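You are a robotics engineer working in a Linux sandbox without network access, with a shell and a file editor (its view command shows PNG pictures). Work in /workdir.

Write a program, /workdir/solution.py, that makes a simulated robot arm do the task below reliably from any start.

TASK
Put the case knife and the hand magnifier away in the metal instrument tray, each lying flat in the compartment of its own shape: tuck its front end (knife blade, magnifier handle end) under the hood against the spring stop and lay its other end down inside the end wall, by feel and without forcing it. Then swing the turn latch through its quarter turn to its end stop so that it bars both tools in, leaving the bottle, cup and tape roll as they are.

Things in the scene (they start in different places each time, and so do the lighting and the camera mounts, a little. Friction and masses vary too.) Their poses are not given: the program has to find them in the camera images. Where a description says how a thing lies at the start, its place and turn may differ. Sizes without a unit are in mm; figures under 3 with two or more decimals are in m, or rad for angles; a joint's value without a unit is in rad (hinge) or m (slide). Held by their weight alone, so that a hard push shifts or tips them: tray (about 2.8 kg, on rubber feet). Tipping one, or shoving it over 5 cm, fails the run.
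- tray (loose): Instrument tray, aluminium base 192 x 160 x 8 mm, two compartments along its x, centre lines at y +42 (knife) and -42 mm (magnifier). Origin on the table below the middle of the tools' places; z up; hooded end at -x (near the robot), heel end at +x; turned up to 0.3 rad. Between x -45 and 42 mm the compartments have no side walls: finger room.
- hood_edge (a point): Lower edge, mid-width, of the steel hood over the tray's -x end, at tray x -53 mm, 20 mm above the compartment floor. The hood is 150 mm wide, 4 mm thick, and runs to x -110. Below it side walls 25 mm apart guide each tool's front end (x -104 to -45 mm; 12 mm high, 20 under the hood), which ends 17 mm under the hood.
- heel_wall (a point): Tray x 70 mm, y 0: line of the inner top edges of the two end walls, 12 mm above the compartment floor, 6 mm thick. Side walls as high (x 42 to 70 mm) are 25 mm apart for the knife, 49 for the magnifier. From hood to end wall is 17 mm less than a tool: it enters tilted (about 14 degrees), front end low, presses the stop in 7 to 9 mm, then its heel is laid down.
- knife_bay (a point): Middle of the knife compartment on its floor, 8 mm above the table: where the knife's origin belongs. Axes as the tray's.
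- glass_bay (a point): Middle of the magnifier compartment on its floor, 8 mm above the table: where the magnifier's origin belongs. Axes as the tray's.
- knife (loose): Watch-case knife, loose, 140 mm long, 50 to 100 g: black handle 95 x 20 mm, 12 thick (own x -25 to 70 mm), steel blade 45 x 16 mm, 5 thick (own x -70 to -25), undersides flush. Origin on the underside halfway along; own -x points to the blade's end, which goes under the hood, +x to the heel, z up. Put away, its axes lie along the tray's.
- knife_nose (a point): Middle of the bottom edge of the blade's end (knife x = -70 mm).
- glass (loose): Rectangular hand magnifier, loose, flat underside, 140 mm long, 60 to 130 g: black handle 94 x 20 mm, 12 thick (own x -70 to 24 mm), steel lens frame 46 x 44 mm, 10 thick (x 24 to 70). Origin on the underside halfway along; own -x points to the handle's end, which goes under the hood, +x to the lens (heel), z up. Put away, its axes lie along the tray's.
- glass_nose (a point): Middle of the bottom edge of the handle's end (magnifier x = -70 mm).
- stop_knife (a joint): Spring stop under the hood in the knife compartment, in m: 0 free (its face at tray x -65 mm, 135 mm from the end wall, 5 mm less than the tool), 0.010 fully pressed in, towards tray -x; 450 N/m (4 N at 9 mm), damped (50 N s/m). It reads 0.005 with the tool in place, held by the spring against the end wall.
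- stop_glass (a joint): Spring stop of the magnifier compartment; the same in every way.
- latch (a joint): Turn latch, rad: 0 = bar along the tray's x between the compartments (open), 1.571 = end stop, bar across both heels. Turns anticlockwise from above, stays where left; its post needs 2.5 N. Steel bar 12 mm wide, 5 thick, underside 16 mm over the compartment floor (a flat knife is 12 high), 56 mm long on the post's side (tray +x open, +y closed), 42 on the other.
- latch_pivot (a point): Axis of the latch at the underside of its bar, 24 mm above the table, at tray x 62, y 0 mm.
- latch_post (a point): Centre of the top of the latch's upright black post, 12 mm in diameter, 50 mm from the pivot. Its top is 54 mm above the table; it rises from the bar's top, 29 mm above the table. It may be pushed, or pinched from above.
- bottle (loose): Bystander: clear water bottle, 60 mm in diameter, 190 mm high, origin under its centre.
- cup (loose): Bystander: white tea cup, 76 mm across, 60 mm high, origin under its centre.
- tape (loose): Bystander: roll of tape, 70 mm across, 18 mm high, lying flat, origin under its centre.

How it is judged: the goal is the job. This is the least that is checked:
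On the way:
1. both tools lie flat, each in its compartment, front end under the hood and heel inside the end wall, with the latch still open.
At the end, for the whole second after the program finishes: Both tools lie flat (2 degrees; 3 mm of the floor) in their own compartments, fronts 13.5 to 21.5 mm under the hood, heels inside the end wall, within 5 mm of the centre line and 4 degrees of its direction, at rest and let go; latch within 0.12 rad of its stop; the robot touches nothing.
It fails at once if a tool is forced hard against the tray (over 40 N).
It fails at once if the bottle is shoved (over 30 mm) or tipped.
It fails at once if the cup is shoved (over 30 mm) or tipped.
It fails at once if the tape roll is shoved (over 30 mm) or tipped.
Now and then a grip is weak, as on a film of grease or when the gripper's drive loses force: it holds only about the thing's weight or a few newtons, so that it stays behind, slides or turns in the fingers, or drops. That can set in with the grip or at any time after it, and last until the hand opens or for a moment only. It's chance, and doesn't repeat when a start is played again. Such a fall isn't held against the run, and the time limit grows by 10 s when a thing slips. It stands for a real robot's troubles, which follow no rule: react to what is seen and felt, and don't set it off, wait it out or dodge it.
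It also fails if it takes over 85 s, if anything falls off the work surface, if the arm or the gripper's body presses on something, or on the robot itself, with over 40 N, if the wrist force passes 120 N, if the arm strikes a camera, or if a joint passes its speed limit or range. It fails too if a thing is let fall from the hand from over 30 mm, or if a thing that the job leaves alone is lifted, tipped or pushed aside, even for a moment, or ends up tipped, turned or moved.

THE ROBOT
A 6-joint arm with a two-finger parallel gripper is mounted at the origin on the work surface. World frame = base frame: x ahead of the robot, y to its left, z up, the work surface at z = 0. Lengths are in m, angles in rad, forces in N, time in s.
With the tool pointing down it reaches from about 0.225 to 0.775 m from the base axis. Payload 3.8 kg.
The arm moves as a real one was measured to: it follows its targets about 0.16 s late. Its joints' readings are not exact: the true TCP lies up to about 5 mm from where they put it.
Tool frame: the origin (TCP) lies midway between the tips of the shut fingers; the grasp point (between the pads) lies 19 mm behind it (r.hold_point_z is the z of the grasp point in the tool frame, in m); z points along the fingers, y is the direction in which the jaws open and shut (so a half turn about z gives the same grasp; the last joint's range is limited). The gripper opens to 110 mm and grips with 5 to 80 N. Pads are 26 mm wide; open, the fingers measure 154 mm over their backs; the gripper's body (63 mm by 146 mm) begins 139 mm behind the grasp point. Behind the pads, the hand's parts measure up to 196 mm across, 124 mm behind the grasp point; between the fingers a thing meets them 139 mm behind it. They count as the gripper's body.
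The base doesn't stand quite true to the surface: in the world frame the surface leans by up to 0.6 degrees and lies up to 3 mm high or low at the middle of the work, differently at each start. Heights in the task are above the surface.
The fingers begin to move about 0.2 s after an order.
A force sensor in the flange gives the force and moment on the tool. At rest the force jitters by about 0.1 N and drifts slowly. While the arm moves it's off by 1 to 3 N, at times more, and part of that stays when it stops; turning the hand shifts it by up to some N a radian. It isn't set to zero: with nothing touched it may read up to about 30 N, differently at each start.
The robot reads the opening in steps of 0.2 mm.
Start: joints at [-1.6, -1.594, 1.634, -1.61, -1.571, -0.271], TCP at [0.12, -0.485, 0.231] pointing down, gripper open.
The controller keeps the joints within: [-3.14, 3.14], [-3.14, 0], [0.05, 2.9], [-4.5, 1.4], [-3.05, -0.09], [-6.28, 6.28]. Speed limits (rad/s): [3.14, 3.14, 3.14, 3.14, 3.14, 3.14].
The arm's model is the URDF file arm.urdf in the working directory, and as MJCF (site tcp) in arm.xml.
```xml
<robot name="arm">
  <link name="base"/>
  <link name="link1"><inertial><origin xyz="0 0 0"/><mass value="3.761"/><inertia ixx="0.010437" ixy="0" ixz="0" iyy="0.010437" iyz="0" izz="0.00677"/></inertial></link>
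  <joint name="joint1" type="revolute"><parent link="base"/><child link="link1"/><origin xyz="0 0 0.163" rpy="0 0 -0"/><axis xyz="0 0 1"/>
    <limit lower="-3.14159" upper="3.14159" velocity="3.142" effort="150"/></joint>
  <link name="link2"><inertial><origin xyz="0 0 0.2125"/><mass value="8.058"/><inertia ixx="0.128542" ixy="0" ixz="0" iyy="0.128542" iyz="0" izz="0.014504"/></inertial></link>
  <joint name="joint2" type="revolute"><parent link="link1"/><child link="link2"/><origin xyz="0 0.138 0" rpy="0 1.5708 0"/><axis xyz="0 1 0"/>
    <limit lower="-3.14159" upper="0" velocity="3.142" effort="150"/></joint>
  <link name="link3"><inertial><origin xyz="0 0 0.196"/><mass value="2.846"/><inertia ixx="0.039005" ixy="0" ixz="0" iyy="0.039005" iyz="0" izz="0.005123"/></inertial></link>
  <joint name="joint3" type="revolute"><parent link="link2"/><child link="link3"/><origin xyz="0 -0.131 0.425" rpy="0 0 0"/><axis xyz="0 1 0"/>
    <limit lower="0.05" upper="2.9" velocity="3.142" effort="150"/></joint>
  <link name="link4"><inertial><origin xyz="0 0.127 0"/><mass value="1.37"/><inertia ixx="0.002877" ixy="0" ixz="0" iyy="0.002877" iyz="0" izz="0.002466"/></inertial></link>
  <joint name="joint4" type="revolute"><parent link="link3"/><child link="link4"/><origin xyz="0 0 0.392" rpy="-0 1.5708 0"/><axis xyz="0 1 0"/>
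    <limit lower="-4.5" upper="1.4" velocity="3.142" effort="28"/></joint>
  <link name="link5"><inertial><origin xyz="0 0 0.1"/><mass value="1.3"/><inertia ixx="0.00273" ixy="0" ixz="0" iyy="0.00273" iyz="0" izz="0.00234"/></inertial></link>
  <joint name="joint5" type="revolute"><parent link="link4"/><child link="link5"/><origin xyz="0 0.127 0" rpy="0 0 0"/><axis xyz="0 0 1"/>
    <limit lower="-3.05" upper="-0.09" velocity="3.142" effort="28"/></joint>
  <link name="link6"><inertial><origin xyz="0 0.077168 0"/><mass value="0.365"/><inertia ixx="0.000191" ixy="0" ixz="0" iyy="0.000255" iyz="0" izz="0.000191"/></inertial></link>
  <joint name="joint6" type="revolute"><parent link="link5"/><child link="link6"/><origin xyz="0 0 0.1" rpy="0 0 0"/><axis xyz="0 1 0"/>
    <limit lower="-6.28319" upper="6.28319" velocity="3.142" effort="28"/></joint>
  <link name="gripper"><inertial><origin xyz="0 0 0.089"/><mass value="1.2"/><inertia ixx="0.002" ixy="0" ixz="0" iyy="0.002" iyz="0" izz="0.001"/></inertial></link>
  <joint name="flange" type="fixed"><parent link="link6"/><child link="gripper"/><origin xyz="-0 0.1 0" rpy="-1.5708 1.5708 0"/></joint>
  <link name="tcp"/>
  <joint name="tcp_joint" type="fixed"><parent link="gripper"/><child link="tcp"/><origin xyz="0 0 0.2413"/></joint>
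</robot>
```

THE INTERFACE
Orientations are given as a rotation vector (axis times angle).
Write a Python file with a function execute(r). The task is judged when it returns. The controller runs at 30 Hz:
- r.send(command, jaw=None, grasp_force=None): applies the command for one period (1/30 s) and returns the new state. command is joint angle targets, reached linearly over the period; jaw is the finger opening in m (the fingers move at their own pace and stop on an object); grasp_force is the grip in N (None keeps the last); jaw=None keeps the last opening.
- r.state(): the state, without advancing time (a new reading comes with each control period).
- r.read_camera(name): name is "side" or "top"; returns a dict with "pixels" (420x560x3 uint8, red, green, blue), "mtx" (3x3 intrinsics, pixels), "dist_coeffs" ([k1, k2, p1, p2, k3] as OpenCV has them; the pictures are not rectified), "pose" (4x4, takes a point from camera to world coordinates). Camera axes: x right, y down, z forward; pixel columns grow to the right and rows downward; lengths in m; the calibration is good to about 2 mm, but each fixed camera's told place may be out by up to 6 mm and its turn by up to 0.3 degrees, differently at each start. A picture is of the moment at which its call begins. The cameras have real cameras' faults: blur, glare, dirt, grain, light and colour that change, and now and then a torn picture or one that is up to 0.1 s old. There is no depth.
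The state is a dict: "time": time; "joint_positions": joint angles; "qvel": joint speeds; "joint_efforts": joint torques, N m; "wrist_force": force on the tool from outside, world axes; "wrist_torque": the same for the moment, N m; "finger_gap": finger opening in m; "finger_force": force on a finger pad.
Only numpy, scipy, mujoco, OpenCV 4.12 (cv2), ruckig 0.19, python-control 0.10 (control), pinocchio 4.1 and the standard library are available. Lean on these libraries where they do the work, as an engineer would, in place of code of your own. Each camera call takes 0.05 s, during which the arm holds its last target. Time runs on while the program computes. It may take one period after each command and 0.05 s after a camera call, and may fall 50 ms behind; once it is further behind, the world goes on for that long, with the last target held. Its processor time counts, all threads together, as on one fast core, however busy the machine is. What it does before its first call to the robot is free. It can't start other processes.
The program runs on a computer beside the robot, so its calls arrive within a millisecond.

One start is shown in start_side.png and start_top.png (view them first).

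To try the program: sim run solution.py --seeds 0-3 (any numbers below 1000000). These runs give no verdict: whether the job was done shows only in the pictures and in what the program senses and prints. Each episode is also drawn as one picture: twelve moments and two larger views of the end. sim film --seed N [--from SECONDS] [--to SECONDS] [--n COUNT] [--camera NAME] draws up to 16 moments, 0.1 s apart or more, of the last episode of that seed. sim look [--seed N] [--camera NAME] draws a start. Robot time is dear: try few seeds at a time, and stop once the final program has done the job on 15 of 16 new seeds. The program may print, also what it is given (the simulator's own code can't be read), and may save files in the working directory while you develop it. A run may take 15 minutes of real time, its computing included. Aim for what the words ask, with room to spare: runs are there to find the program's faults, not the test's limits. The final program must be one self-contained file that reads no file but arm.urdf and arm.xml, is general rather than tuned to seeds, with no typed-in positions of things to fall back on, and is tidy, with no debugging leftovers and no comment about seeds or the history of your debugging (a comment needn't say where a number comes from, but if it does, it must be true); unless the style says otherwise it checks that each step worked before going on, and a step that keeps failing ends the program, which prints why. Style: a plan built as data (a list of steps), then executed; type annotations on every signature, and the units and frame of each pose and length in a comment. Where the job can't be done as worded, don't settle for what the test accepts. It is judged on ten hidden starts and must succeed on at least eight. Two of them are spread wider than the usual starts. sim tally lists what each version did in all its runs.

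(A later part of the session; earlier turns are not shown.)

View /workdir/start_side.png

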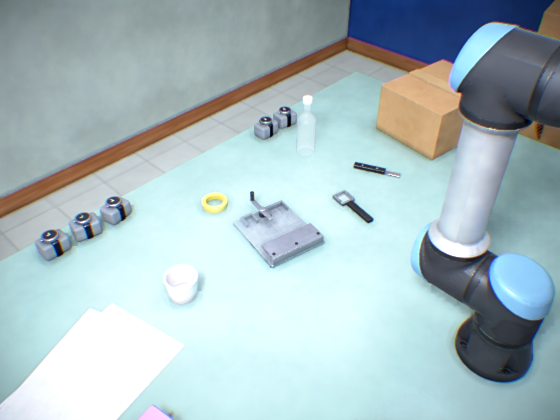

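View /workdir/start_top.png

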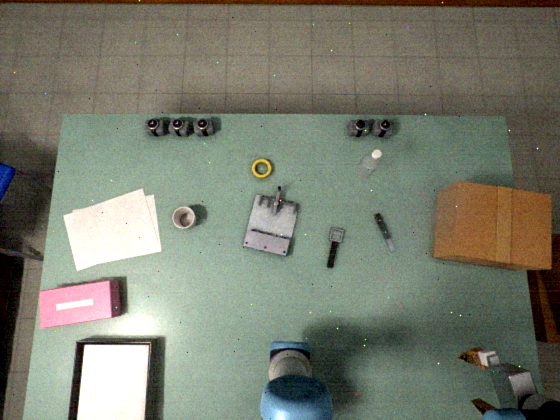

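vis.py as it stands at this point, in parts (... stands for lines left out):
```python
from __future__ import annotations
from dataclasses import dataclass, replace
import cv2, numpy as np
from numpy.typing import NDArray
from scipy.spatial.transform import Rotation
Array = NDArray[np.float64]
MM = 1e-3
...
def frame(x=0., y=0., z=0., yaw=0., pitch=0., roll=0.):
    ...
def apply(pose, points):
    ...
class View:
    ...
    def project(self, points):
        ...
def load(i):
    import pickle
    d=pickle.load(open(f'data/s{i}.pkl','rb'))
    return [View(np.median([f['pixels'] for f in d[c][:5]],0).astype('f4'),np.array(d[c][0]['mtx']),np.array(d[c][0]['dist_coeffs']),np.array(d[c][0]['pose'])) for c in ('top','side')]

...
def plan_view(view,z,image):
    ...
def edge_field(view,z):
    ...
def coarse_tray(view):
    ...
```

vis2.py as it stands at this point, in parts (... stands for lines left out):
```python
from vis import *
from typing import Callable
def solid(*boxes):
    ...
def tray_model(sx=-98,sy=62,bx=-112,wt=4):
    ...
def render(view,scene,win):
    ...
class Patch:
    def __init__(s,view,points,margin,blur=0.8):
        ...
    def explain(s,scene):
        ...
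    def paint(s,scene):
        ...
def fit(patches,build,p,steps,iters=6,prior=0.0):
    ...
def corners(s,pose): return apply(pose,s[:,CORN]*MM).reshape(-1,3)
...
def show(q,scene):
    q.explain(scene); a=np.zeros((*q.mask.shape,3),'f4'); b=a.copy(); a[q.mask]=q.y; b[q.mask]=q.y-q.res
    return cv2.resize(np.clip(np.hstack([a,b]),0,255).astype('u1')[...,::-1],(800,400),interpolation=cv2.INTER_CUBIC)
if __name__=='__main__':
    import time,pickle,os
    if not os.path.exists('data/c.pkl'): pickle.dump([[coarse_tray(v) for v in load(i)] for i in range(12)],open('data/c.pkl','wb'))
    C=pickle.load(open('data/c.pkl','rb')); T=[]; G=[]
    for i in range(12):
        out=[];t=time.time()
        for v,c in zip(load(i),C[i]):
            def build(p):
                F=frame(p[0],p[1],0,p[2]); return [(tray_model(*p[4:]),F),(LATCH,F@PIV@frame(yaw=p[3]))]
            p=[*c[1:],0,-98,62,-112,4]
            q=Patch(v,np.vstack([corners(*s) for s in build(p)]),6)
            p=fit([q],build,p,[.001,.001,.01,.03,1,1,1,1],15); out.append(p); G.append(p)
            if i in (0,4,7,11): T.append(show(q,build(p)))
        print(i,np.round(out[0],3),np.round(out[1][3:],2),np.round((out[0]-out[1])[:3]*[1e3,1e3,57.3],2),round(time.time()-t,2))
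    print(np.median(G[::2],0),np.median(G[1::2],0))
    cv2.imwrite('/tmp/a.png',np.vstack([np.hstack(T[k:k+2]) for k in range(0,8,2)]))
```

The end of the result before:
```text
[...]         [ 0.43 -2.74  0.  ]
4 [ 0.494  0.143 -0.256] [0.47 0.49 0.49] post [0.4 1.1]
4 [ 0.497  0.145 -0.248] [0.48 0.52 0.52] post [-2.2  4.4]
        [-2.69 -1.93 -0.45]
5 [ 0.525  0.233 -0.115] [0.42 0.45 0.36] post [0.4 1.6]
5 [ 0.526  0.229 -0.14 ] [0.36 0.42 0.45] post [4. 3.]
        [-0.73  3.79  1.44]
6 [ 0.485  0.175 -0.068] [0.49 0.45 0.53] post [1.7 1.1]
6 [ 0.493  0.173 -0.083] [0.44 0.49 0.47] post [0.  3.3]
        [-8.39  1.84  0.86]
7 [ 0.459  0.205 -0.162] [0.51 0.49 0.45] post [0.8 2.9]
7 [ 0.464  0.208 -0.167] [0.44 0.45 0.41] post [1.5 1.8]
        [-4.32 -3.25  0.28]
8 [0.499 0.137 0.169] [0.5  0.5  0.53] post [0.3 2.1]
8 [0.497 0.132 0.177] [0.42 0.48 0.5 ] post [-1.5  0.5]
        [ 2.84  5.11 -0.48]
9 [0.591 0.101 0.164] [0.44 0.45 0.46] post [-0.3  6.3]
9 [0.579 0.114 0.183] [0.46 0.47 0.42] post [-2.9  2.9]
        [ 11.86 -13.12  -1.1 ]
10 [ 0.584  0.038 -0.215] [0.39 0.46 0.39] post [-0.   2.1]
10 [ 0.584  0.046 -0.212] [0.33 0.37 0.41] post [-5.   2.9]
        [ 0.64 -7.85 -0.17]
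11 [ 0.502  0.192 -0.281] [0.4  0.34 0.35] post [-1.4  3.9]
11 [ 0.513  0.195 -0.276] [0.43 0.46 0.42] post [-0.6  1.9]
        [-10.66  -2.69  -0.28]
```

```bash
cd /workdir; mkdir -p src; cat > src/0_head.py <<'E'
"""Put the knife and the magnifier away in the instrument tray and close the latch.

The cameras find the tray and the tools by fitting box models to the pictures. The fingers then
feel the latch to tie the pictures to the arm, and each tool is tucked in by wrist force.

Units: m, rad, N and s, unless a comment says mm. A pose is a 4x4 matrix, in the world frame unless
a comment says otherwise. Tray and tool frames are those of the task. The hand frame has its origin
at the TCP, y along the jaws' travel and z up the fingers: it is level when the fingers point down.
"""
from __future__ import annotations

from collections import deque
from dataclasses import dataclass, field, replace
from typing import Any, Callable, Sequence

import cv2
import mujoco
import numpy as np
from numpy.typing import ArrayLike, NDArray
from ruckig import InputParameter, OutputParameter, Result, Ruckig, Synchronization
from scipy.ndimage import map_coordinates
from scipy.optimize import least_squares
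from scipy.spatial.transform import Rotation

Array = NDArray[Any]
Scene = list[tuple[Array, Array]]  # (box model, its world pose) pairs

MM = 1e-3
DT = 1 / 30  # control period, s


class StepFailed(Exception):
    """A step's check did not pass; the message says why."""


def frame(x: float = 0.0, y: float = 0.0, z: float = 0.0,
          yaw: float = 0.0, pitch: float = 0.0, roll: float = 0.0) -> Array:
    """Pose from a position (m) and z-y-x Euler angles (rad)."""
    pose = np.eye(4)
    pose[:3, :3] = Rotation.from_euler("ZYX", [yaw, pitch, roll]).as_matrix()
    pose[:3, 3] = x, y, z
    return pose


def coordinates(pose: Array) -> Array:
    """Inverse of frame(): x, y, z (m), yaw, pitch, roll (rad)."""
    return np.r_[pose[:3, 3], Rotation.from_matrix(pose[:3, :3]).as_euler("ZYX")]


def apply(pose: Array, points: ArrayLike) -> Array:
    """Points (m) taken from a pose's own frame to its parent frame."""
    return np.asarray(points) @ pose[:3, :3].T + pose[:3, 3]


def between(base: Array, pose: Array) -> Array:
    """`pose` expressed in the frame `base`."""
    return np.linalg.inv(base) @ pose


# ---------------------------------------------------------------------------------- the things

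# Box models. Rows: x0, x1, y0, y1, z0, z1 (mm, own frame), material, drawing layer. Sizes that
# the task does not give (screws, hub, side wall thickness, lens rim) are taken from pictures.
BASE, WALL, HOOD, HUB, SCREW, BAR, POST, GRIP_K, BLADE, GRIP_G, RIM = range(11)
TRAY_BOXES = np.array([
    (-112, 80, -80, 80, 1, 8, BASE, 0),
    (70, 76, 23.5, 60.5, 8, 20, WALL, 1), (70, 76, -72.5, -11.5, 8, 20, WALL, 1),
    *[(42, 70, y, y + 6, 8, 20, WALL, 1) for y in (54.5, 23.5, -17.5, -72.5)],
    *[(-104, -45, y, y + 6, 8, 20, WALL, 1) for y in (54.5, 23.5, -29.5, -60.5)],
    (55, 69, -7, 7, 8, 24, HUB, 1),
    (-110, -104, -75, 75, 8, 28, HOOD, 2), (-110, -53, -75, 75, 28, 32, HOOD, 3),
    *[(-99, -93, y - 3, y + 3, 32, 33, SCREW, 4) for y in (-66, 0, 66)]], float)
LATCH_BOXES = np.array([(-42, 56, -6, 6, 0, 5, BAR, 3), (45, 55, -5, 5, 5, 30, POST, 4)], float)
# Long edges of the tray by height (mm): end points x0, y0, x1, y1 (mm, tray frame).
TRAY_OUTLINE = {
    8: [(-112, 80, 80, 80), (-112, -80, 80, -80), (80, -80, 80, 80)],
    24: [(20, 0, 118, 0), (42, 27, 70, 27), (42, 57, 70, 57), (42, -69, 70, -69), (73, -69, 73, -15)],
    32: [(-110, -75, -110, 75), (-53, -75, -53, 75), (-110, 75, -53, 75), (-110, -75, -53, -75)]}
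SCREWS = np.array([(-96, y, 32.5) for y in (-66, 0, 66)]) * MM  # m, tray frame

FLOOR_Z = 8 * MM  # compartment floor, tray frame
WALL_TOP_Z = 20 * MM  # top of the heel walls, tray frame
HOOD_EDGE_X = -53 * MM  # tray frame
STOP_FACE_X = -65 * MM  # face of a free spring stop, tray frame
SPRING_RATE = 450.0  # N/m
PIVOT = frame(62 * MM, 0, 24 * MM)  # latch pivot, tray frame
POST_RADIUS = 50 * MM  # pivot to post
POST_WIDTH = 12 * MM
LATCH_SHUT = np.pi / 2  # rad
HALF_LENGTH = 70 * MM  # of either tool
HANDLE_WIDTH = 20 * MM
HANDLE_HEIGHT = 12 * MM


@dataclass(frozen=True, eq=False)
class Tool:
    name: str
    boxes: Array  # box model, handle first
    bay_y: float  # m, tray frame: centre line of its compartment
    grip_x: float  # m, tool frame: where the fingers hold it
    nose_height: float  # m: thickness of its front end

    @property
    def bay(self) -> Array:
        """Where the tool belongs, tray frame."""
        return frame(0, self.bay_y, FLOOR_Z)


KNIFE = Tool("knife", np.array([(-25, 70, -10, 10, 0, 12, GRIP_K, 1),
                                (-70, -25, -8, 8, 0, 5, BLADE, 1)], float), 42 * MM, 0.0, 5 * MM)
GLASS = Tool("magnifier", np.array([(-70, 24, -10, 10, 0, 12, GRIP_G, 1),
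                                    (24, 31, -22, 22, 0, 10, RIM, 1), (63, 70, -22, 22, 0, 10, RIM, 1),
                                    (31, 63, -22, -15, 0, 10, RIM, 1), (31, 63, 15, 22, 0, 10, RIM, 1)],
                                   float), -42 * MM, 2 * MM, 12 * MM)
TOOLS = (KNIFE, GLASS)


def tray_scene(tray: Array, latch: float = 0.0) -> Scene:
    """The tray at a world pose with its latch at an angle (rad)."""
    return [(TRAY_BOXES, tray), (LATCH_BOXES, tray @ PIVOT @ frame(yaw=latch))]

E
cat > src/1_vision.py <<'E'

# -------------------------------------------------------------------------------------- vision

CELL = 4 * MM  # cell of the plan views
PLAN_X, PLAN_Y = np.arange(0.16, 0.86, CELL), np.arange(-0.56, 0.52, CELL)  # m, world
OVERSAMPLE = 4
BOX_CORNERS = np.array([(i, 2 + j, 4 + k) for i in (0, 1) for j in (0, 1) for k in (0, 1)])
BOX_FACES = np.array([(0, 1, 3, 2), (4, 5, 7, 6), (0, 1, 5, 4), (2, 3, 7, 6), (0, 2, 6, 4), (1, 3, 7, 5)])


@dataclass(frozen=True)
class View:
    """A picture with its calibration."""
    image: Array
    mtx: Array
    dist: Array
    pose: Array  # camera in the world

    def project(self, points: Array) -> Array:
        """Pixels (column, row) of world points (m)."""
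        local = (points - self.pose[:3, 3]) @ self.pose[:3, :3]
        x, y = local[..., 0] / local[..., 2], local[..., 1] / local[..., 2]
        k1, k2, p1, p2, k3 = self.dist
        r2 = x * x + y * y
        radial = 1 + r2 * (k1 + r2 * (k2 + r2 * k3))
        u = x * radial + 2 * p1 * x * y + p2 * (r2 + 2 * x * x)
        v = y * radial + 2 * p2 * x * y + p1 * (r2 + 2 * y * y)
        return np.stack([u, v], -1) * np.diag(self.mtx)[:2] + self.mtx[:2, 2]

    def plan(self, z: float) -> Array:
        """Log colour as seen on the world plane at height z (m); rows PLAN_Y, columns PLAN_X."""
        points = np.stack(np.broadcast_arrays(PLAN_X[None], PLAN_Y[:, None], z), -1)
        image = cv2.GaussianBlur(np.log(self.image + 12), (0, 0), 0.7)
        return cv2.remap(image, self.project(points).astype(np.float32), None, cv2.INTER_LINEAR,
                         borderMode=cv2.BORDER_REPLICATE)


def corners(boxes: Array, pose: Array) -> Array:
    """World corners (m) of a box model, shape (boxes, 8, 3)."""
    return apply(pose, boxes[:, BOX_CORNERS] * MM)


class Patch:
    """The part of a picture around some world points, to be explained by a scene.

    Each kind of face takes the colour that fits best, so the lighting need not be known.
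    """

    def __init__(self, view: View, points: Array, margin: int) -> None:
        pixels = view.project(points.reshape(-1, 3))
        size = np.array(view.image.shape[1::-1])
        self.view = view
        self.origin = np.clip(pixels.min(0) - margin, 0, size - 8).astype(int)
        end = np.clip(pixels.max(0) + margin, self.origin + 8, size).astype(int)
        width, height = end - self.origin
        hull = np.zeros((height, width), np.uint8)
        inside = np.clip(np.rint(pixels - self.origin), 0, (width - 1, height - 1)).astype(np.int32)
        cv2.fillConvexPoly(hull, cv2.convexHull(inside), 1)
        self.mask = cv2.dilate(hull, cv2.getStructuringElement(cv2.MORPH_ELLIPSE, (2 * margin + 1,) * 2)) > 0
        self.seen = view.image[self.origin[1]:end[1], self.origin[0]:end[0]][self.mask]
        self.level = float(np.percentile(self.seen, 70)) + 5
        v, u = np.array(np.nonzero(self.mask)) / [[height], [width]] - 0.5
        self.shading = np.stack([u, v, u * u, u * v, v * v], 1).astype(np.float32)
        self.pixel_of = (np.arange(height * OVERSAMPLE)[:, None] // OVERSAMPLE * width
                         + np.arange(width * OVERSAMPLE) // OVERSAMPLE).ravel()
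        self.weight = np.ones(len(self.seen), np.float32)

    def labels(self, scene: Scene) -> Array:
        """Oversampled drawing of the scene: one label per material and face axis, 0 for the table."""
        points = np.concatenate([corners(*thing) for thing in scene])
        material, layer = np.concatenate([boxes[:, 6:] for boxes, _ in scene]).T
        eye = self.view.pose[:3, 3]
        centres, face_centres = points.mean(1), points[:, BOX_FACES].mean(2)
        facing = ((face_centres - centres[:, None]) * (eye - face_centres)).sum(2) > 0
        pixels = (self.view.project(points) - self.origin + 0.5) * OVERSAMPLE - 0.5
        fixed_point = np.rint(pixels * 16).astype(np.int32)
        drawing = np.zeros(np.multiply(self.mask.shape, OVERSAMPLE), np.uint8)
        for box in np.lexsort((-np.linalg.norm(centres - eye, axis=1), layer)):
            for face in np.flatnonzero(facing[box]):
                cv2.fillConvexPoly(drawing, fixed_point[box, BOX_FACES[face]],
                                   int(1 + 3 * material[box] + face // 2), cv2.LINE_8, 4)
        return drawing

    def explain(self, scene: Scene, robust: bool = False) -> float:
        """Fit the faces' colours; returns the squared error left, relative to the brightness."""
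        drawing = self.labels(scene)
        used = np.flatnonzero(cv2.calcHist([drawing], [0], None, [256], [0, 256]))
        column = np.zeros(256, np.uint8)
        column[used] = np.arange(len(used))
        cover = np.bincount(self.pixel_of * len(used) + cv2.LUT(drawing, column).ravel(),
                            minlength=self.mask.size * len(used))
        cover = cover.reshape(*self.mask.shape, -1).astype(np.float32) / OVERSAMPLE ** 2
        cover = cv2.GaussianBlur(cover, (5, 5), 0.8)[self.mask].reshape(-1, len(used))
        self.basis = np.hstack([cover, self.shading])
        weighted = self.basis * self.weight[:, None] if robust else self.basis
        ridge = 0.02 * np.eye(self.basis.shape[1], dtype=np.float32)
        self.solver = np.linalg.inv(weighted.T @ self.basis + ridge) @ weighted.T
        colours = self.solver @ self.seen
        self.palette = np.tile(colours[0], (256, 1))
        self.palette[used] = colours[:len(used)]
        self.residual = self.seen - self.basis @ colours
        error = (self.residual ** 2).sum(1)
        self.variance = float(np.average(error, weights=self.weight)) + 4
        if robust:
            self.weight = 1 / (1 + error / (6 * self.variance))
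        return float(error.sum()) / self.level ** 2

    def paint(self, scene: Scene) -> Array:
        """The scene in the colours last fitted."""
        image = cv2.LUT(cv2.merge([self.labels(scene)] * 3), self.palette[None])
        image = cv2.resize(image, self.mask.shape[::-1], interpolation=cv2.INTER_AREA)
        return cv2.GaussianBlur(image, (5, 5), 0.8)[self.mask]


def fit(patches: Sequence[Patch], scene_of: Callable[[Array], Scene], start: ArrayLike,
        steps: ArrayLike, rounds: int) -> Array:
    """Gauss-Newton fit of scene parameters; `steps` are changes that move the scene about 1 mm."""
    params, steps = np.array(start, float), np.asarray(steps, float)
    for _ in range(rounds):
        hessian, gradient = 1e-2 * np.eye(len(params)), np.zeros(len(params))
        scene, nudged = scene_of(params), [(scene_of(params + d), scene_of(params - d)) for d in np.diag(steps)]
        for patch in patches:
            patch.explain(scene, robust=True)
            slopes = np.stack([(patch.paint(a) - patch.paint(b)) / 2 for a, b in nudged], 2)
            slopes = slopes.reshape(len(slopes), -1)
            slopes = (slopes - patch.basis @ (patch.solver @ slopes)).reshape(-1, len(params))
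            weighted = slopes * np.repeat(patch.weight, 3)[:, None] / patch.variance
            hessian += weighted.T @ slopes
            gradient += weighted.T @ patch.residual.ravel()
        change = np.clip(1.3 * np.linalg.solve(hessian, gradient), -4, 4)
        params += change * steps
        if np.abs(change).max() < 0.15:
            break
    return params


def edge_field(view: View, z: float) -> Array:
    """Edge directions (doubled angles, as complex numbers) on the plane at height z (m)."""
    plan = view.plan(z)
    slope = cv2.Sobel(plan, -1, 1, 0) + 1j * cv2.Sobel(plan, -1, 0, 1)
    energy = (np.abs(slope) ** 2).sum(2)
    return (slope ** 2).sum(2) / (energy + np.percentile(energy, 85) + 1e-6)


def search_tray(views: Sequence[View]) -> Array:
    """Rough world pose of the tray, from its outline."""
    reach = 36  # cells from the tray's origin to beyond its corners
    fields = {}
    for z in TRAY_OUTLINE:
        total = sum(edge_field(view, z * MM) for view in views)
        fields[z] = [cv2.GaussianBlur(part.astype(np.float32), (0, 0), 1.2) for part in (total.real, total.imag)]
    rows, columns = len(PLAN_Y) - 2 * reach, len(PLAN_X) - 2 * reach
    best = (-np.inf, np.eye(4))
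    for yaw in np.arange(-0.66, 0.67, 0.06):
        turn, score = frame(yaw=yaw)[:2, :2], np.zeros((rows, columns), np.float32)
        for z, lines in TRAY_OUTLINE.items():
            for line in lines:
                a, b = np.reshape(line, (2, 2)) @ turn.T * MM / CELL + reach
                angle = 2 * np.arctan2(*(b - a)[::-1])
                along = cv2.addWeighted(fields[z][0], -np.cos(angle), fields[z][1], -np.sin(angle), 0)
                for i, j in np.rint(np.linspace(a, b, int(np.linalg.norm(b - a) / 2))).astype(int):
                    score += along[j:j + rows, i:i + columns]
        _, peak, _, (i, j) = cv2.minMaxLoc(score)
        if peak > best[0]:
            best = (peak, frame(PLAN_X[i + reach], PLAN_Y[j + reach], 0, yaw))
    return best[1]


def spot_centre(grey: Array, pixel: Array) -> Array:
    """Sub-pixel centre of the small dark spot near `pixel`."""
    i, j = np.rint(pixel).astype(int)
    v, u = np.mgrid[j - 3:j + 4, i - 3:i + 4]
    seen = grey[v, u]

    def misfit(p: Array) -> Array:
        return (p[2] - p[3] * np.exp(-((u - p[0]) ** 2 + (v - p[1]) ** 2) / (2 * p[4] ** 2)) - seen).ravel()

    return least_squares(misfit, [*pixel, np.median(seen), np.ptp(seen), 1.0], loss="soft_l1", f_scale=6,
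                         bounds=([*(pixel - 1), 0, 0, 0.5], [*(pixel + 1), 300, 600, 1.8]), max_nfev=15).x[:2]


def tray_from_screws(view: View, rough: Array) -> tuple[Array, float]:
    """World pose of the tray by the hood's screws, which shadows do not shift, and their contrast."""
    grey = view.image.mean(2)
    smooth = cv2.GaussianBlur(np.log(grey + 20), (0, 0), 0.8)
    uu, vv, uv = (cv2.Sobel(smooth, -1, *order) for order in ((2, 0), (0, 2), (1, 1)))
    spots = np.sqrt(np.maximum((uu + vv) / 2 - 0.7 * np.hypot((uu - vv) / 2, uv), 0))
    middle = frame(SCREWS[1, 0])
    row = rough @ middle
    shifts = np.stack(np.meshgrid(*[np.arange(-18, 19) * MM] * 2, [0.0]), -1).reshape(-1, 1, 3)
    best = (-1.0, np.zeros((3, 2)))
    for yaw in np.arange(-0.1, 0.101, 0.0125):
        pixels = view.project(apply(row @ frame(yaw=yaw), SCREWS - middle[:3, 3]) + shifts)
        score = map_coordinates(spots, [pixels[..., 1], pixels[..., 0]], order=1).mean(1)
        if score.max() > best[0]:
            best = (float(score.max()), pixels[score.argmax()])
    centres = np.array([spot_centre(grey, pixel) for pixel in best[1]])
    found = least_squares(lambda p: (view.project(apply(frame(*p[:2], 0, p[2]), SCREWS)) - centres).ravel(),
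                          coordinates(rough)[[0, 1, 3]])
    return frame(*found.x[:2], 0, found.x[2]), best[0]


def search_handles(views: Sequence[View], heights: Sequence[float], count: int) -> list[Array]:
    """World poses (centres) of the most distinct dark bars, looked for at some heights (m)."""
    v, u = np.mgrid[-15:16, -15:16] * CELL / MM
    in_reach = np.abs(np.hypot(PLAN_X[None], PLAN_Y[:, None]) - 0.5) < 0.3
    score = np.zeros(in_reach.shape, np.float32)
    where = np.zeros((*score.shape, 2))
    for z in heights:
        plan = sum(view.plan(z).mean(2) for view in views)
        for yaw in np.arange(-8, 8) * np.pi / 16:
            along, across = u * np.cos(yaw) + v * np.sin(yaw), v * np.cos(yaw) - u * np.sin(yaw)
            strips = [(np.abs(along) < 47) & (np.abs(across - offset) < half)
                      for offset, half in ((0, 8), (-22, 6), (22, 6))]
            bar, left, right = (cv2.filter2D(plan, -1, (strip / strip.sum()).astype(np.float32)) for strip in strips)
            contrast = (np.minimum(left, right) - bar) * in_reach
            where[contrast > score] = z, yaw
            score = np.maximum(score, contrast)
    found, strongest = [], score.max()
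    while len(found) < count and score.max() > 0.25 * strongest:
        j, i = np.unravel_index(score.argmax(), score.shape)
        found.append(frame(PLAN_X[i], PLAN_Y[j], *where[j, i]))
        cv2.ellipse(score, ((int(i), int(j)), (36, 10), np.degrees(where[j, i, 1])), 0, -1)
    return found


def fit_tool(views: Sequence[View], tool: Tool, start: Array, others: Scene, tilts: bool,
             rounds: int) -> tuple[Array, float]:
    """World pose of a tool near `start`, and how much of the pictures it explains."""
    patches = [Patch(view, corners(tool.boxes, start), 7) for view in views]
    steps = np.array([MM, MM, MM, 0.02, 0.02][:5 if tilts else 4])
    pose = frame(*fit(patches, lambda p: [*others, (tool.boxes, frame(*p))],
                      coordinates(start)[:len(steps)], steps, rounds))
    return pose, sum(patch.explain(others) - patch.explain([*others, (tool.boxes, pose)]) for patch in patches)


def find_tools(views: Sequence[View], others: Scene, tools: Sequence[Tool], anywhere: bool) -> dict[Tool, Array]:
    """World poses of tools that lie on the table or, if `anywhere`, also on the tray."""
    guesses = []
    for bar in search_handles(views, (7 * MM, 20 * MM, 36 * MM) if anywhere else (7 * MM,), 4):
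        for tool in tools:
            centre = tool.boxes[0, :6].reshape(3, 2).mean(1) * MM
            starts = [bar @ frame(yaw=turn) @ frame(*-centre) for turn in (0, np.pi)]
            guesses += [(tool, bar, *fit_tool(views, tool, start, others, anywhere, 2)) for start in starts]
    found = {}
    while guesses:
        tool, bar, pose, gain = max(guesses, key=lambda guess: guess[3])
        found[tool] = fit_tool(views, tool, pose, others, anywhere, 6)[0]
        guesses = [guess for guess in guesses if guess[0] is not tool and guess[1] is not bar]
    return found

E
cat > tv.py <<'E'
import pickle,time,sys
exec(open('src/0_head.py').read()+open('src/1_vision.py').read())
cv2.setNumThreads(1)
def load(i,n=5):
    d=pickle.load(open(f'data/s{i}.pkl','rb'))
    return [View(np.median([f['pixels'] for f in d[c][:n]],0).astype('f4'),np.array(d[c][0]['mtx']),np.array(d[c][0]['dist_coeffs']),np.array(d[c][0]['pose'])) for c in ('top','side')]
def draw(v,scene,k=3):
    im=cv2.resize(v.image.astype('u1')[...,::-1],None,fx=k,fy=k,interpolation=cv2.INTER_CUBIC); P=[]
    for th in scene:
        for c in corners(*th):
            p=(v.project(c)+.5)*k-.5; P.append(p); cv2.polylines(im,[np.rint(p[BOX_FACES[5]]).astype('i4')],True,(0,0,255),1)
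    P=np.vstack(P); c=np.maximum(((P.min(0)+P.max(0))/2-(400,200)).astype(int),0)
    return cv2.copyMakeBorder(im,0,400,0,800,0)[c[1]:c[1]+400,c[0]:c[0]+800]
if __name__=='__main__':
  T=[]
  for i in range(12):
    V=load(i); t=time.time(); R=search_tray(V); t1=time.time()
    S=[tray_from_screws(v,R) for v in V]; t2=time.time()
    c=np.array([coordinates(s[0]) for s in S]); tray=frame(*c.mean(0))
    V=[replace(v,pose=tray@np.linalg.inv(s[0])@v.pose) for v,s in zip(V,S)]
    F=find_tools(V,tray_scene(tray),TOOLS,False); t3=time.time()
    print(i,np.round(c.mean(0)[[0,1,3]],3),np.round((c[0]-c[1])[[0,1,3]]*[1e3,1e3,57.3],2),np.round([s[1] for s in S],2),[np.round(coordinates(F[t])[:4],3) for t in TOOLS],np.round([t1-t,t2-t1,t3-t2],2))
    T.append(draw(V[0],tray_scene(tray)+[(t.boxes,p) for t,p in F.items()]))
  cv2.imwrite('/tmp/a.png',cv2.resize(np.vstack([np.hstack(T[k:k+3]) for k in range(0,12,3)]),None,fx=.8,fy=.8,interpolation=cv2.INTER_AREA))
E
export OMP_NUM_THREADS=1; python3 tv.py
```

View /tmp/a.png

```text
0 [ 0.513  0.093 -0.297] [ 9.29 -0.68 -0.18] [0.77 0.91] [array([ 0.569, -0.314, -0.011,  0.137]), array([ 0.549, -0.098, -0.009, -0.034])] [0.28 0.21 3.2 ]
1 [0.543 0.129 0.269] [-1.39  9.72  0.06] [0.74 0.81] [array([ 0.489, -0.126, -0.003,  0.261]), array([ 4.180e-01, -3.110e-01, -2.000e-03, -3.106e+00])] [0.26 0.17 1.95]
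2 [ 0.578  0.041 -0.252] [-1.5  -5.18  0.38] [0.87 0.9 ] [array([ 0.544, -0.242, -0.008, -0.151]), array([ 0.519, -0.107, -0.009,  2.953])] [0.2  0.11 2.09]
3 [0.575 0.158 0.039] [-0.54 -6.07 -1.08] [0.76 0.97] [array([ 0.477, -0.286, -0.   , -0.134]), array([ 4.780e-01, -1.350e-01, -2.000e-03, -3.004e+00])] [0.22 0.17 2.57]
4 [ 0.495  0.144 -0.253] [-2.26 -2.   -0.5 ] [0.86 1.07] [array([ 0.557, -0.385, -0.005, -0.083]), array([ 0.48 , -0.162, -0.004, -3.108])] [0.28 0.18 2.72]
5 [ 0.526  0.231 -0.13 ] [-1.09  1.39  0.4 ] [0.72 0.9 ] [array([ 0.428, -0.289, -0.011, -0.489]), array([ 0.436, -0.349, -0.009,  2.519])] [0.22 0.18 2.33]
6 [ 0.489  0.174 -0.075] [-8.2   2.26  0.77] [0.88 0.97] [array([ 0.528, -0.22 , -0.001,  0.016]), array([ 0.48 , -0.362,  0.   , -2.537])] [0.15 0.09 2.46]
7 [ 0.462  0.207 -0.163] [-4.57 -3.04  0.23] [0.86 0.96] [array([ 0.581, -0.403, -0.004,  0.16 ]), array([ 0.536, -0.159, -0.005, -3.097])] [0.16 0.09 1.77]
8 [0.498 0.134 0.174] [ 2.96  6.26 -0.01] [0.89 0.97] [array([ 0.469, -0.25 , -0.003, -0.485]), array([ 3.980e-01, -3.390e-01, -1.000e-03,  2.991e+00])] [0.16 0.1  2.73]
9 [0.585 0.107 0.168] [ 12.13 -12.97  -0.57] [0.75 0.93] [array([ 0.368, -0.34 , -0.01 , -0.429]), array([ 0.662, -0.254, -0.01 ,  0.04 ])] [0.29 0.22 1.79]
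10 [ 0.583  0.042 -0.212] [ 1.83 -8.66 -0.36] [0.74 0.74] [array([ 0.416, -0.231, -0.006, -0.143]), array([ 0.445, -0.399, -0.007,  3.063])] [0.18 0.11 1.75]
11 [ 0.507  0.194 -0.28 ] [-11.17  -2.23  -0.14] [0.68 0.9 ] [array([ 0.474, -0.302, -0.004,  2.829]), array([ 4.820e-01, -4.100e-01, -1.000e-03, -3.137e+00])] [0.16 0.09 1.81]
```

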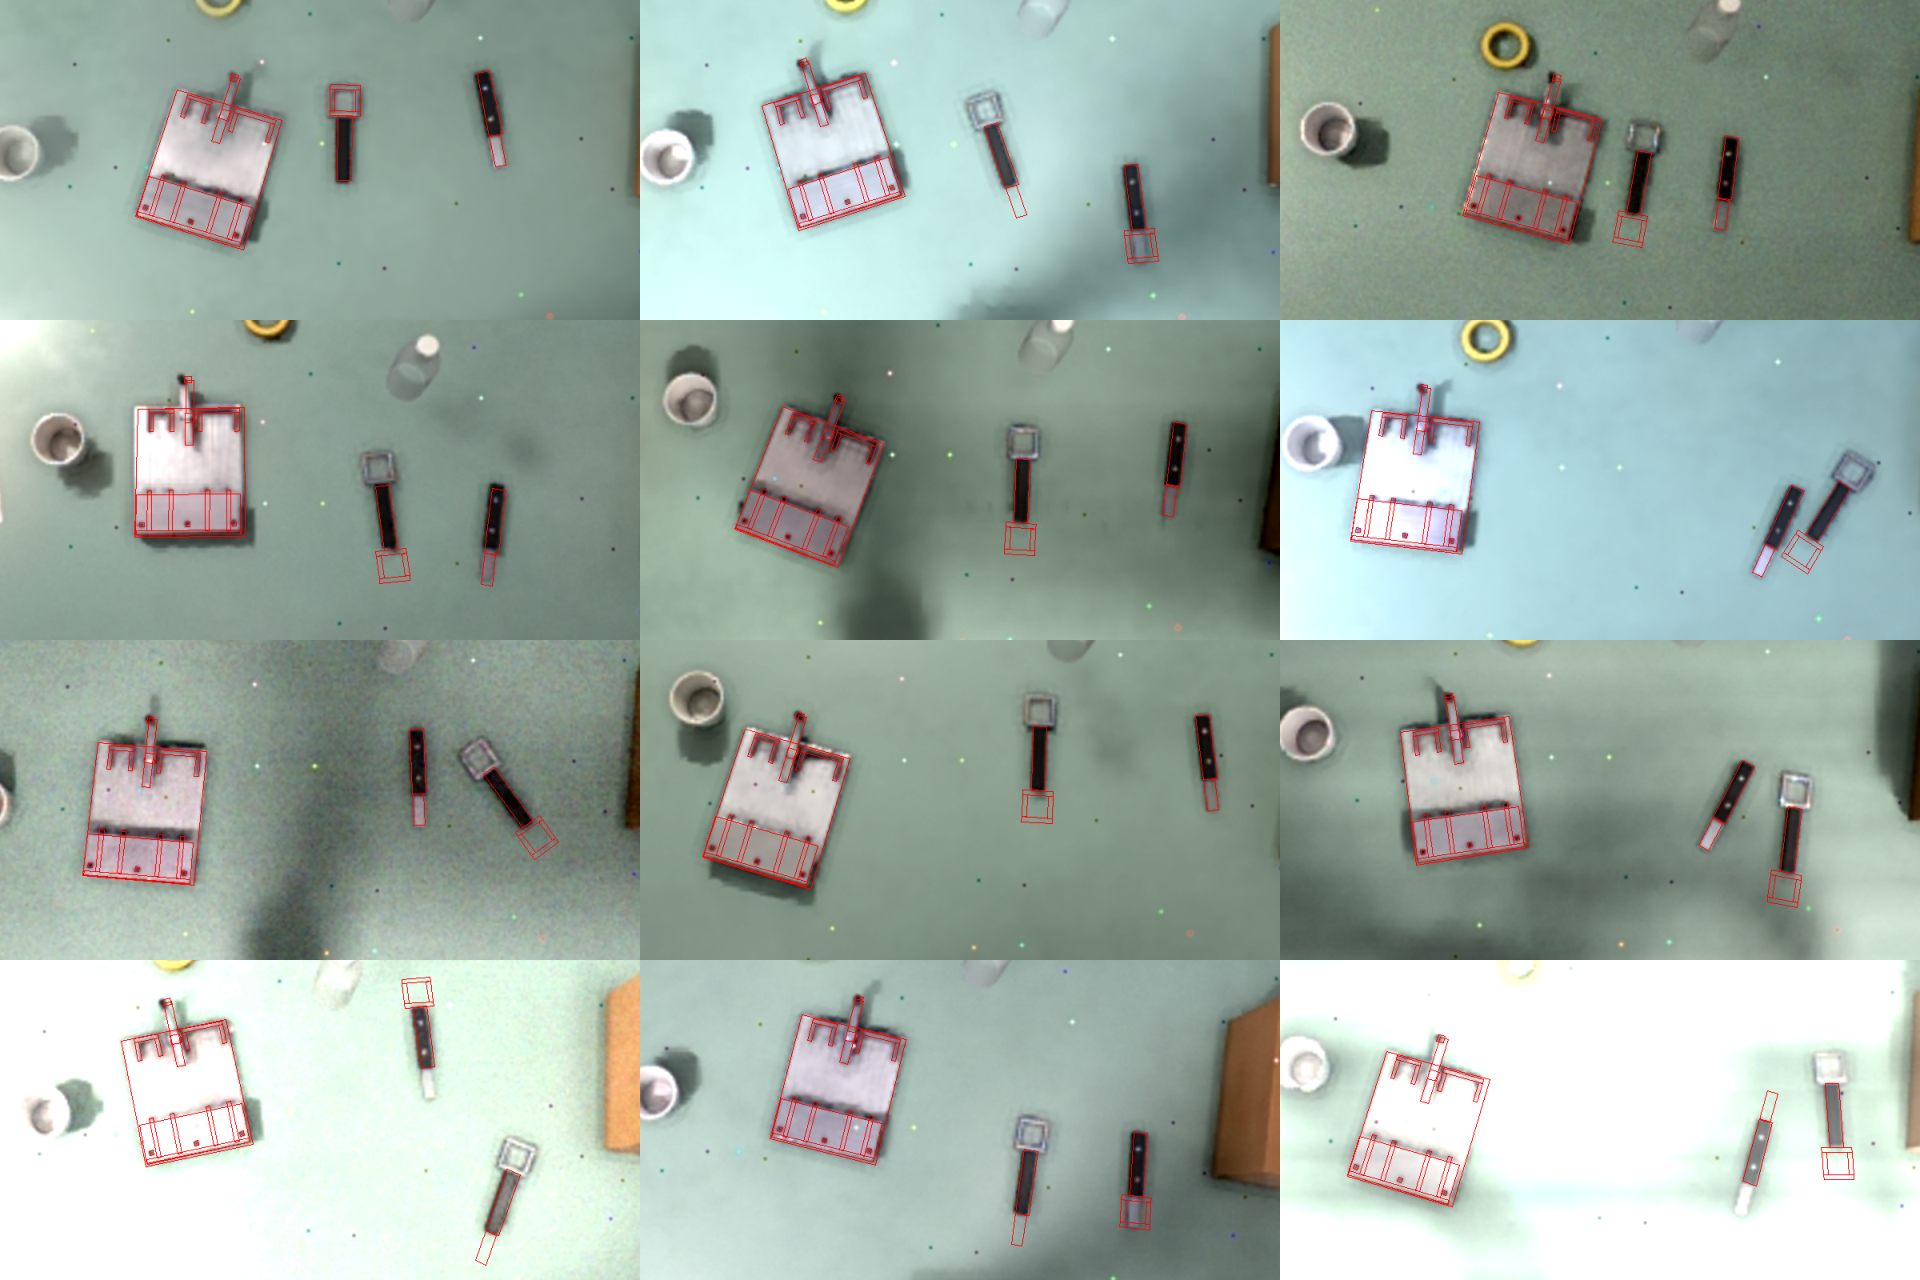

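```bash
cd /workdir; python3 - <<'E'
s=open('src/0_head.py').read()
s=s.replace("BASE, WALL, HOOD, HUB, SCREW, BAR, POST, GRIP_K, BLADE, GRIP_G, RIM = range(11)",
"BASE, WALL, HOOD, BAR, BLADE, RIM, HUB, SCREW, POST, GRIP_K, GRIP_G = range(11)  # black from HUB on")
open('src/0_head.py','w').write(s)
s=open('src/1_vision.py').read()
s=s.replace('''        for box in np.lexsort((-np.linalg.norm(centres - eye, axis=1), layer)):
            for face in np.flatnonzero(facing[box]):
                cv2.fillConvexPoly(drawing, fixed_point[box, BOX_FACES[face]],
                                   int(1 + 3 * material[box] + face // 2), cv2.LINE_8, 4)
''','''        in_patch = ((pixels.max(1) > 0) & (pixels.min(1) < drawing.shape[::-1])).all(1)
        order = np.lexsort((-np.linalg.norm(centres - eye, axis=1), layer))
        for box in order[in_patch[order]]:
            for face in np.flatnonzero(facing[box]):
                label = 1 + 3 * material[box] + (face // 2 if material[box] < HUB else 0)
                cv2.fillConvexPoly(drawing, fixed_point[box, BOX_FACES[face]], int(label), cv2.LINE_8, 4)
''')
s=s[:s.index('def fit_tool')]+'''def fit_pose(views: Sequence[View], boxes: Array, start: Array, others: Scene, tilts: bool, rounds: int) -> Array:
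    """World pose of a box model near `start`: place and yaw and, if `tilts`, pitch."""
    patches = [Patch(view, corners(boxes, start), 6) for view in views]
    steps = np.array([MM, MM, MM, 0.02, 0.02][:5 if tilts else 4])
    return frame(*fit(patches, lambda p: [*others, (boxes, frame(*p))], coordinates(start)[:len(steps)], steps, rounds))


def find_tools(views: Sequence[View], others: Scene, tools: Sequence[Tool], anywhere: bool) -> dict[Tool, Array]:
    """World poses of tools that lie on the table or, if `anywhere`, also on the tray."""
    bare_handle = np.array([(-47, 47, -10, 10, -6, 6, tools[0].boxes[0, 6], 1)])
    both_ends = np.array([(-95, 95, -22, 22, -6, 6)])
    guesses = []  # (how much of the pictures it explains, index of the bar, tool, world pose)
    for index, bar in enumerate(search_handles(views, (7 * MM, 20 * MM, 36 * MM) if anywhere else (7 * MM,), 4)):
        bar = fit_pose(views, bare_handle, bar, others, anywhere, 4)
        patches = [Patch(view, corners(both_ends, bar), 3) for view in views]
        without = sum(patch.explain(others) for patch in patches)
        for tool in tools:
            for turn in (0, np.pi):
                pose = bar @ frame(yaw=turn) @ frame(*-tool.boxes[0, :6].reshape(3, 2).mean(1) * MM)
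                gain = without - sum(patch.explain([*others, (tool.boxes, pose)]) for patch in patches)
                guesses.append((gain, index, tool, pose))
    print([(round(g[0]),g[1],g[2].name[0]) for g in guesses]) #DBG
    choices = [choice for choice in product(*([g for g in guesses if g[2] is tool] for tool in tools))
               if len({guess[1] for guess in choice}) == len(tools)]
    if not choices:
        raise StepFailed("the tools are not to be seen")
    best = max(choices, key=lambda choice: sum(guess[0] for guess in choice))
    return {tool: fit_pose(views, tool.boxes, pose, others, anywhere, 4) for _, _, tool, pose in best}

'''
open('src/1_vision.py','w').write(s)
s=open('src/0_head.py').read()
s=s.replace("from typing import","from itertools import product\nfrom typing import")
open('src/0_head.py','w').write(s)
E
sed -i 's/V=\[replace(v,pose=tray@np.linalg.inv(s\[0\])@v.pose)/V=[replace(v,pose=frame(*(apply(tray,SCREWS[1])-apply(s[0],SCREWS[1])))@v.pose)/' tv.py; export OMP_NUM_THREADS=1; python3 tv.py
```

View /tmp/a.png

```text
[(239, 0, 'k'), (243, 0, 'k'), (279, 0, 'm'), (228, 0, 'm'), (246, 1, 'k'), (218, 1, 'k'), (216, 1, 'm'), (217, 1, 'm'), (38, 2, 'k'), (83, 2, 'k'), (49, 2, 'm'), (41, 2, 'm'), (50, 3, 'k'), (41, 3, 'k'), (39, 3, 'm'), (61, 3, 'm')]
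0 [ 0.513  0.093 -0.297] [ 9.29 -0.68 -0.18] [0.77 0.91] [array([ 0.568, -0.313, -0.01 ,  0.133]), array([ 0.548, -0.096, -0.007, -0.033])] [0.15 0.1  1.05]
[(258, 0, 'k'), (235, 0, 'k'), (235, 0, 'm'), (235, 0, 'm'), (207, 1, 'k'), (211, 1, 'k'), (266, 1, 'm'), (205, 1, 'm'), (13, 2, 'k'), (8, 2, 'k'), (8, 2, 'm'), (6, 2, 'm'), (107, 3, 'k'), (43, 3, 'k'), (43, 3, 'm'), (56, 3, 'm')]
1 [0.543 0.129 0.269] [-1.39  9.72  0.06] [0.74 0.81] [array([ 0.418, -0.31 , -0.001,  0.037]), array([ 0.533, -0.114, -0.003,  0.251])] [0.14 0.09 1.05]
[(237, 0, 'k'), (223, 0, 'k'), (222, 0, 'm'), (220, 0, 'm'), (239, 1, 'k'), (244, 1, 'k'), (279, 1, 'm'), (228, 1, 'm'), (59, 2, 'k'), (69, 2, 'k'), (64, 2, 'm'), (51, 2, 'm'), (105, 3, 'k'), (67, 3, 'k'), (51, 3, 'm'), (51, 3, 'm')]
2 [ 0.578  0.041 -0.252] [-1.5  -5.18  0.38] [0.87 0.9 ] [array([ 0.544, -0.241, -0.007, -0.151]), array([ 0.566, -0.113, -0.005, -0.18 ])] [0.15 0.09 1.04]
[(270, 0, 'k'), (260, 0, 'k'), (258, 0, 'm'), (249, 0, 'm'), (264, 1, 'k'), (269, 1, 'k'), (303, 1, 'm'), (254, 1, 'm'), (57, 2, 'k'), (47, 2, 'k'), (31, 2, 'm'), (22, 2, 'm'), (45, 3, 'k'), (53, 3, 'k'), (49, 3, 'm'), (44, 3, 'm')]
3 [0.575 0.158 0.039] [-0.54 -6.07 -1.08] [0.76 0.97] [array([ 0.479, -0.286,  0.   , -0.137]), array([ 0.523, -0.128, -0.   ,  0.131])] [0.14 0.09 1.02]
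[(263, 0, 'k'), (272, 0, 'k'), (317, 0, 'm'), (257, 0, 'm'), (265, 1, 'k'), (230, 1, 'k'), (229, 1, 'm'), (230, 1, 'm'), (130, 2, 'k'), (57, 2, 'k'), (55, 2, 'm'), (77, 2, 'm'), (49, 3, 'k'), (151, 3, 'k'), (72, 3, 'm'), (53, 3, 'm')]
4 [ 0.495  0.144 -0.253] [-2.26 -2.   -0.5 ] [0.86 1.07] [array([ 0.555, -0.386, -0.007, -0.082]), array([ 0.528, -0.161, -0.004,  0.028])] [0.15 0.09 1.06]
[(184, 0, 'k'), (183, 0, 'k'), (228, 0, 'm'), (173, 0, 'm'), (220, 1, 'k'), (183, 1, 'k'), (183, 1, 'm'), (180, 1, 'm'), (36, 2, 'k'), (95, 2, 'k'), (43, 2, 'm'), (40, 2, 'm'), (29, 3, 'k'), (26, 3, 'k'), (25, 3, 'm'), (31, 3, 'm')]
5 [ 0.526  0.231 -0.13 ] [-1.09  1.39  0.4 ] [0.72 0.9 ] [array([ 0.43 , -0.288, -0.009, -0.48 ]), array([ 0.477, -0.378, -0.007, -0.619])] [0.14 0.1  1.07]
[(263, 0, 'k'), (239, 0, 'k'), (238, 0, 'm'), (234, 0, 'm'), (278, 1, 'k'), (286, 1, 'k'), (299, 1, 'm'), (279, 1, 'm'), (47, 2, 'k'), (64, 2, 'k'), (55, 2, 'm'), (56, 2, 'm'), (122, 3, 'k'), (59, 3, 'k'), (58, 3, 'm'), (73, 3, 'm')]
6 [ 0.489  0.174 -0.075] [-8.2   2.26  0.77] [0.88 0.97] [array([ 0.527, -0.219, -0.001,  0.019]), array([ 0.518, -0.337, -0.003,  0.615])] [0.13 0.08 0.94]
[(227, 0, 'k'), (229, 0, 'k'), (264, 0, 'm'), (220, 0, 'm'), (226, 1, 'k'), (204, 1, 'k'), (203, 1, 'm'), (203, 1, 'm'), (48, 2, 'k'), (35, 2, 'k'), (36, 2, 'm'), (36, 2, 'm'), (52, 3, 'k'), (48, 3, 'k'), (52, 3, 'm'), (44, 3, 'm')]
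7 [ 0.462  0.207 -0.163] [-4.57 -3.04  0.23] [0.86 0.96] [array([ 0.582, -0.403, -0.005,  0.162]), array([ 0.583, -0.156, -0.004,  0.043])] [0.13 0.08 0.95]
[(229, 0, 'k'), (237, 0, 'k'), (266, 0, 'm'), (227, 0, 'm'), (222, 1, 'k'), (203, 1, 'k'), (205, 1, 'm'), (201, 1, 'm'), (62, 2, 'k'), (36, 2, 'k'), (35, 2, 'm'), (41, 2, 'm'), (63, 3, 'k'), (122, 3, 'k'), (65, 3, 'm'), (70, 3, 'm')]
8 [0.498 0.134 0.174] [ 2.96  6.26 -0.01] [0.89 0.97] [array([ 0.468, -0.249, -0.002, -0.485]), array([ 0.445, -0.346, -0.001, -0.149])] [0.13 0.08 1.24]
[(206, 0, 'k'), (183, 0, 'k'), (183, 0, 'm'), (183, 0, 'm'), (148, 1, 'k'), (147, 1, 'k'), (184, 1, 'm'), (143, 1, 'm'), (31, 2, 'k'), (104, 2, 'k'), (44, 2, 'm'), (34, 2, 'm'), (19, 3, 'k'), (47, 3, 'k'), (23, 3, 'm'), (22, 3, 'm')]
9 [0.585 0.107 0.168] [ 12.13 -12.97  -0.57] [0.75 0.93] [array([ 0.615, -0.255, -0.009,  0.037]), array([ 0.416, -0.36 , -0.01 , -0.434])] [0.14 0.09 1.01]
[(252, 0, 'k'), (224, 0, 'k'), (224, 0, 'm'), (224, 0, 'm'), (226, 1, 'k'), (230, 1, 'k'), (295, 1, 'm'), (217, 1, 'm'), (69, 2, 'k'), (36, 2, 'k'), (34, 2, 'm'), (33, 2, 'm'), (110, 3, 'k'), (42, 3, 'k'), (42, 3, 'm'), (51, 3, 'm')]
10 [ 0.583  0.042 -0.212] [ 1.83 -8.66 -0.36] [0.74 0.74] [array([ 0.445, -0.397, -0.006, -0.08 ]), array([ 0.461, -0.236, -0.004, -0.154])] [0.13 0.09 1.02]
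[(145, 0, 'k'), (151, 0, 'k'), (156, 0, 'm'), (143, 0, 'm'), (127, 1, 'k'), (123, 1, 'k'), (124, 1, 'm'), (120, 1, 'm'), (30, 2, 'k'), (30, 2, 'k'), (31, 2, 'm'), (30, 2, 'm'), (1, 3, 'k'), (1, 3, 'k'), (1, 3, 'm'), (2, 3, 'm')]
11 [ 0.507  0.194 -0.28 ] [-11.17  -2.23  -0.14] [0.68 0.9 ] [array([ 0.431, -0.286, -0.002, -0.319]), array([ 0.529, -0.409, -0.   ,  0.003])] [0.14 0.08 1.03]
```

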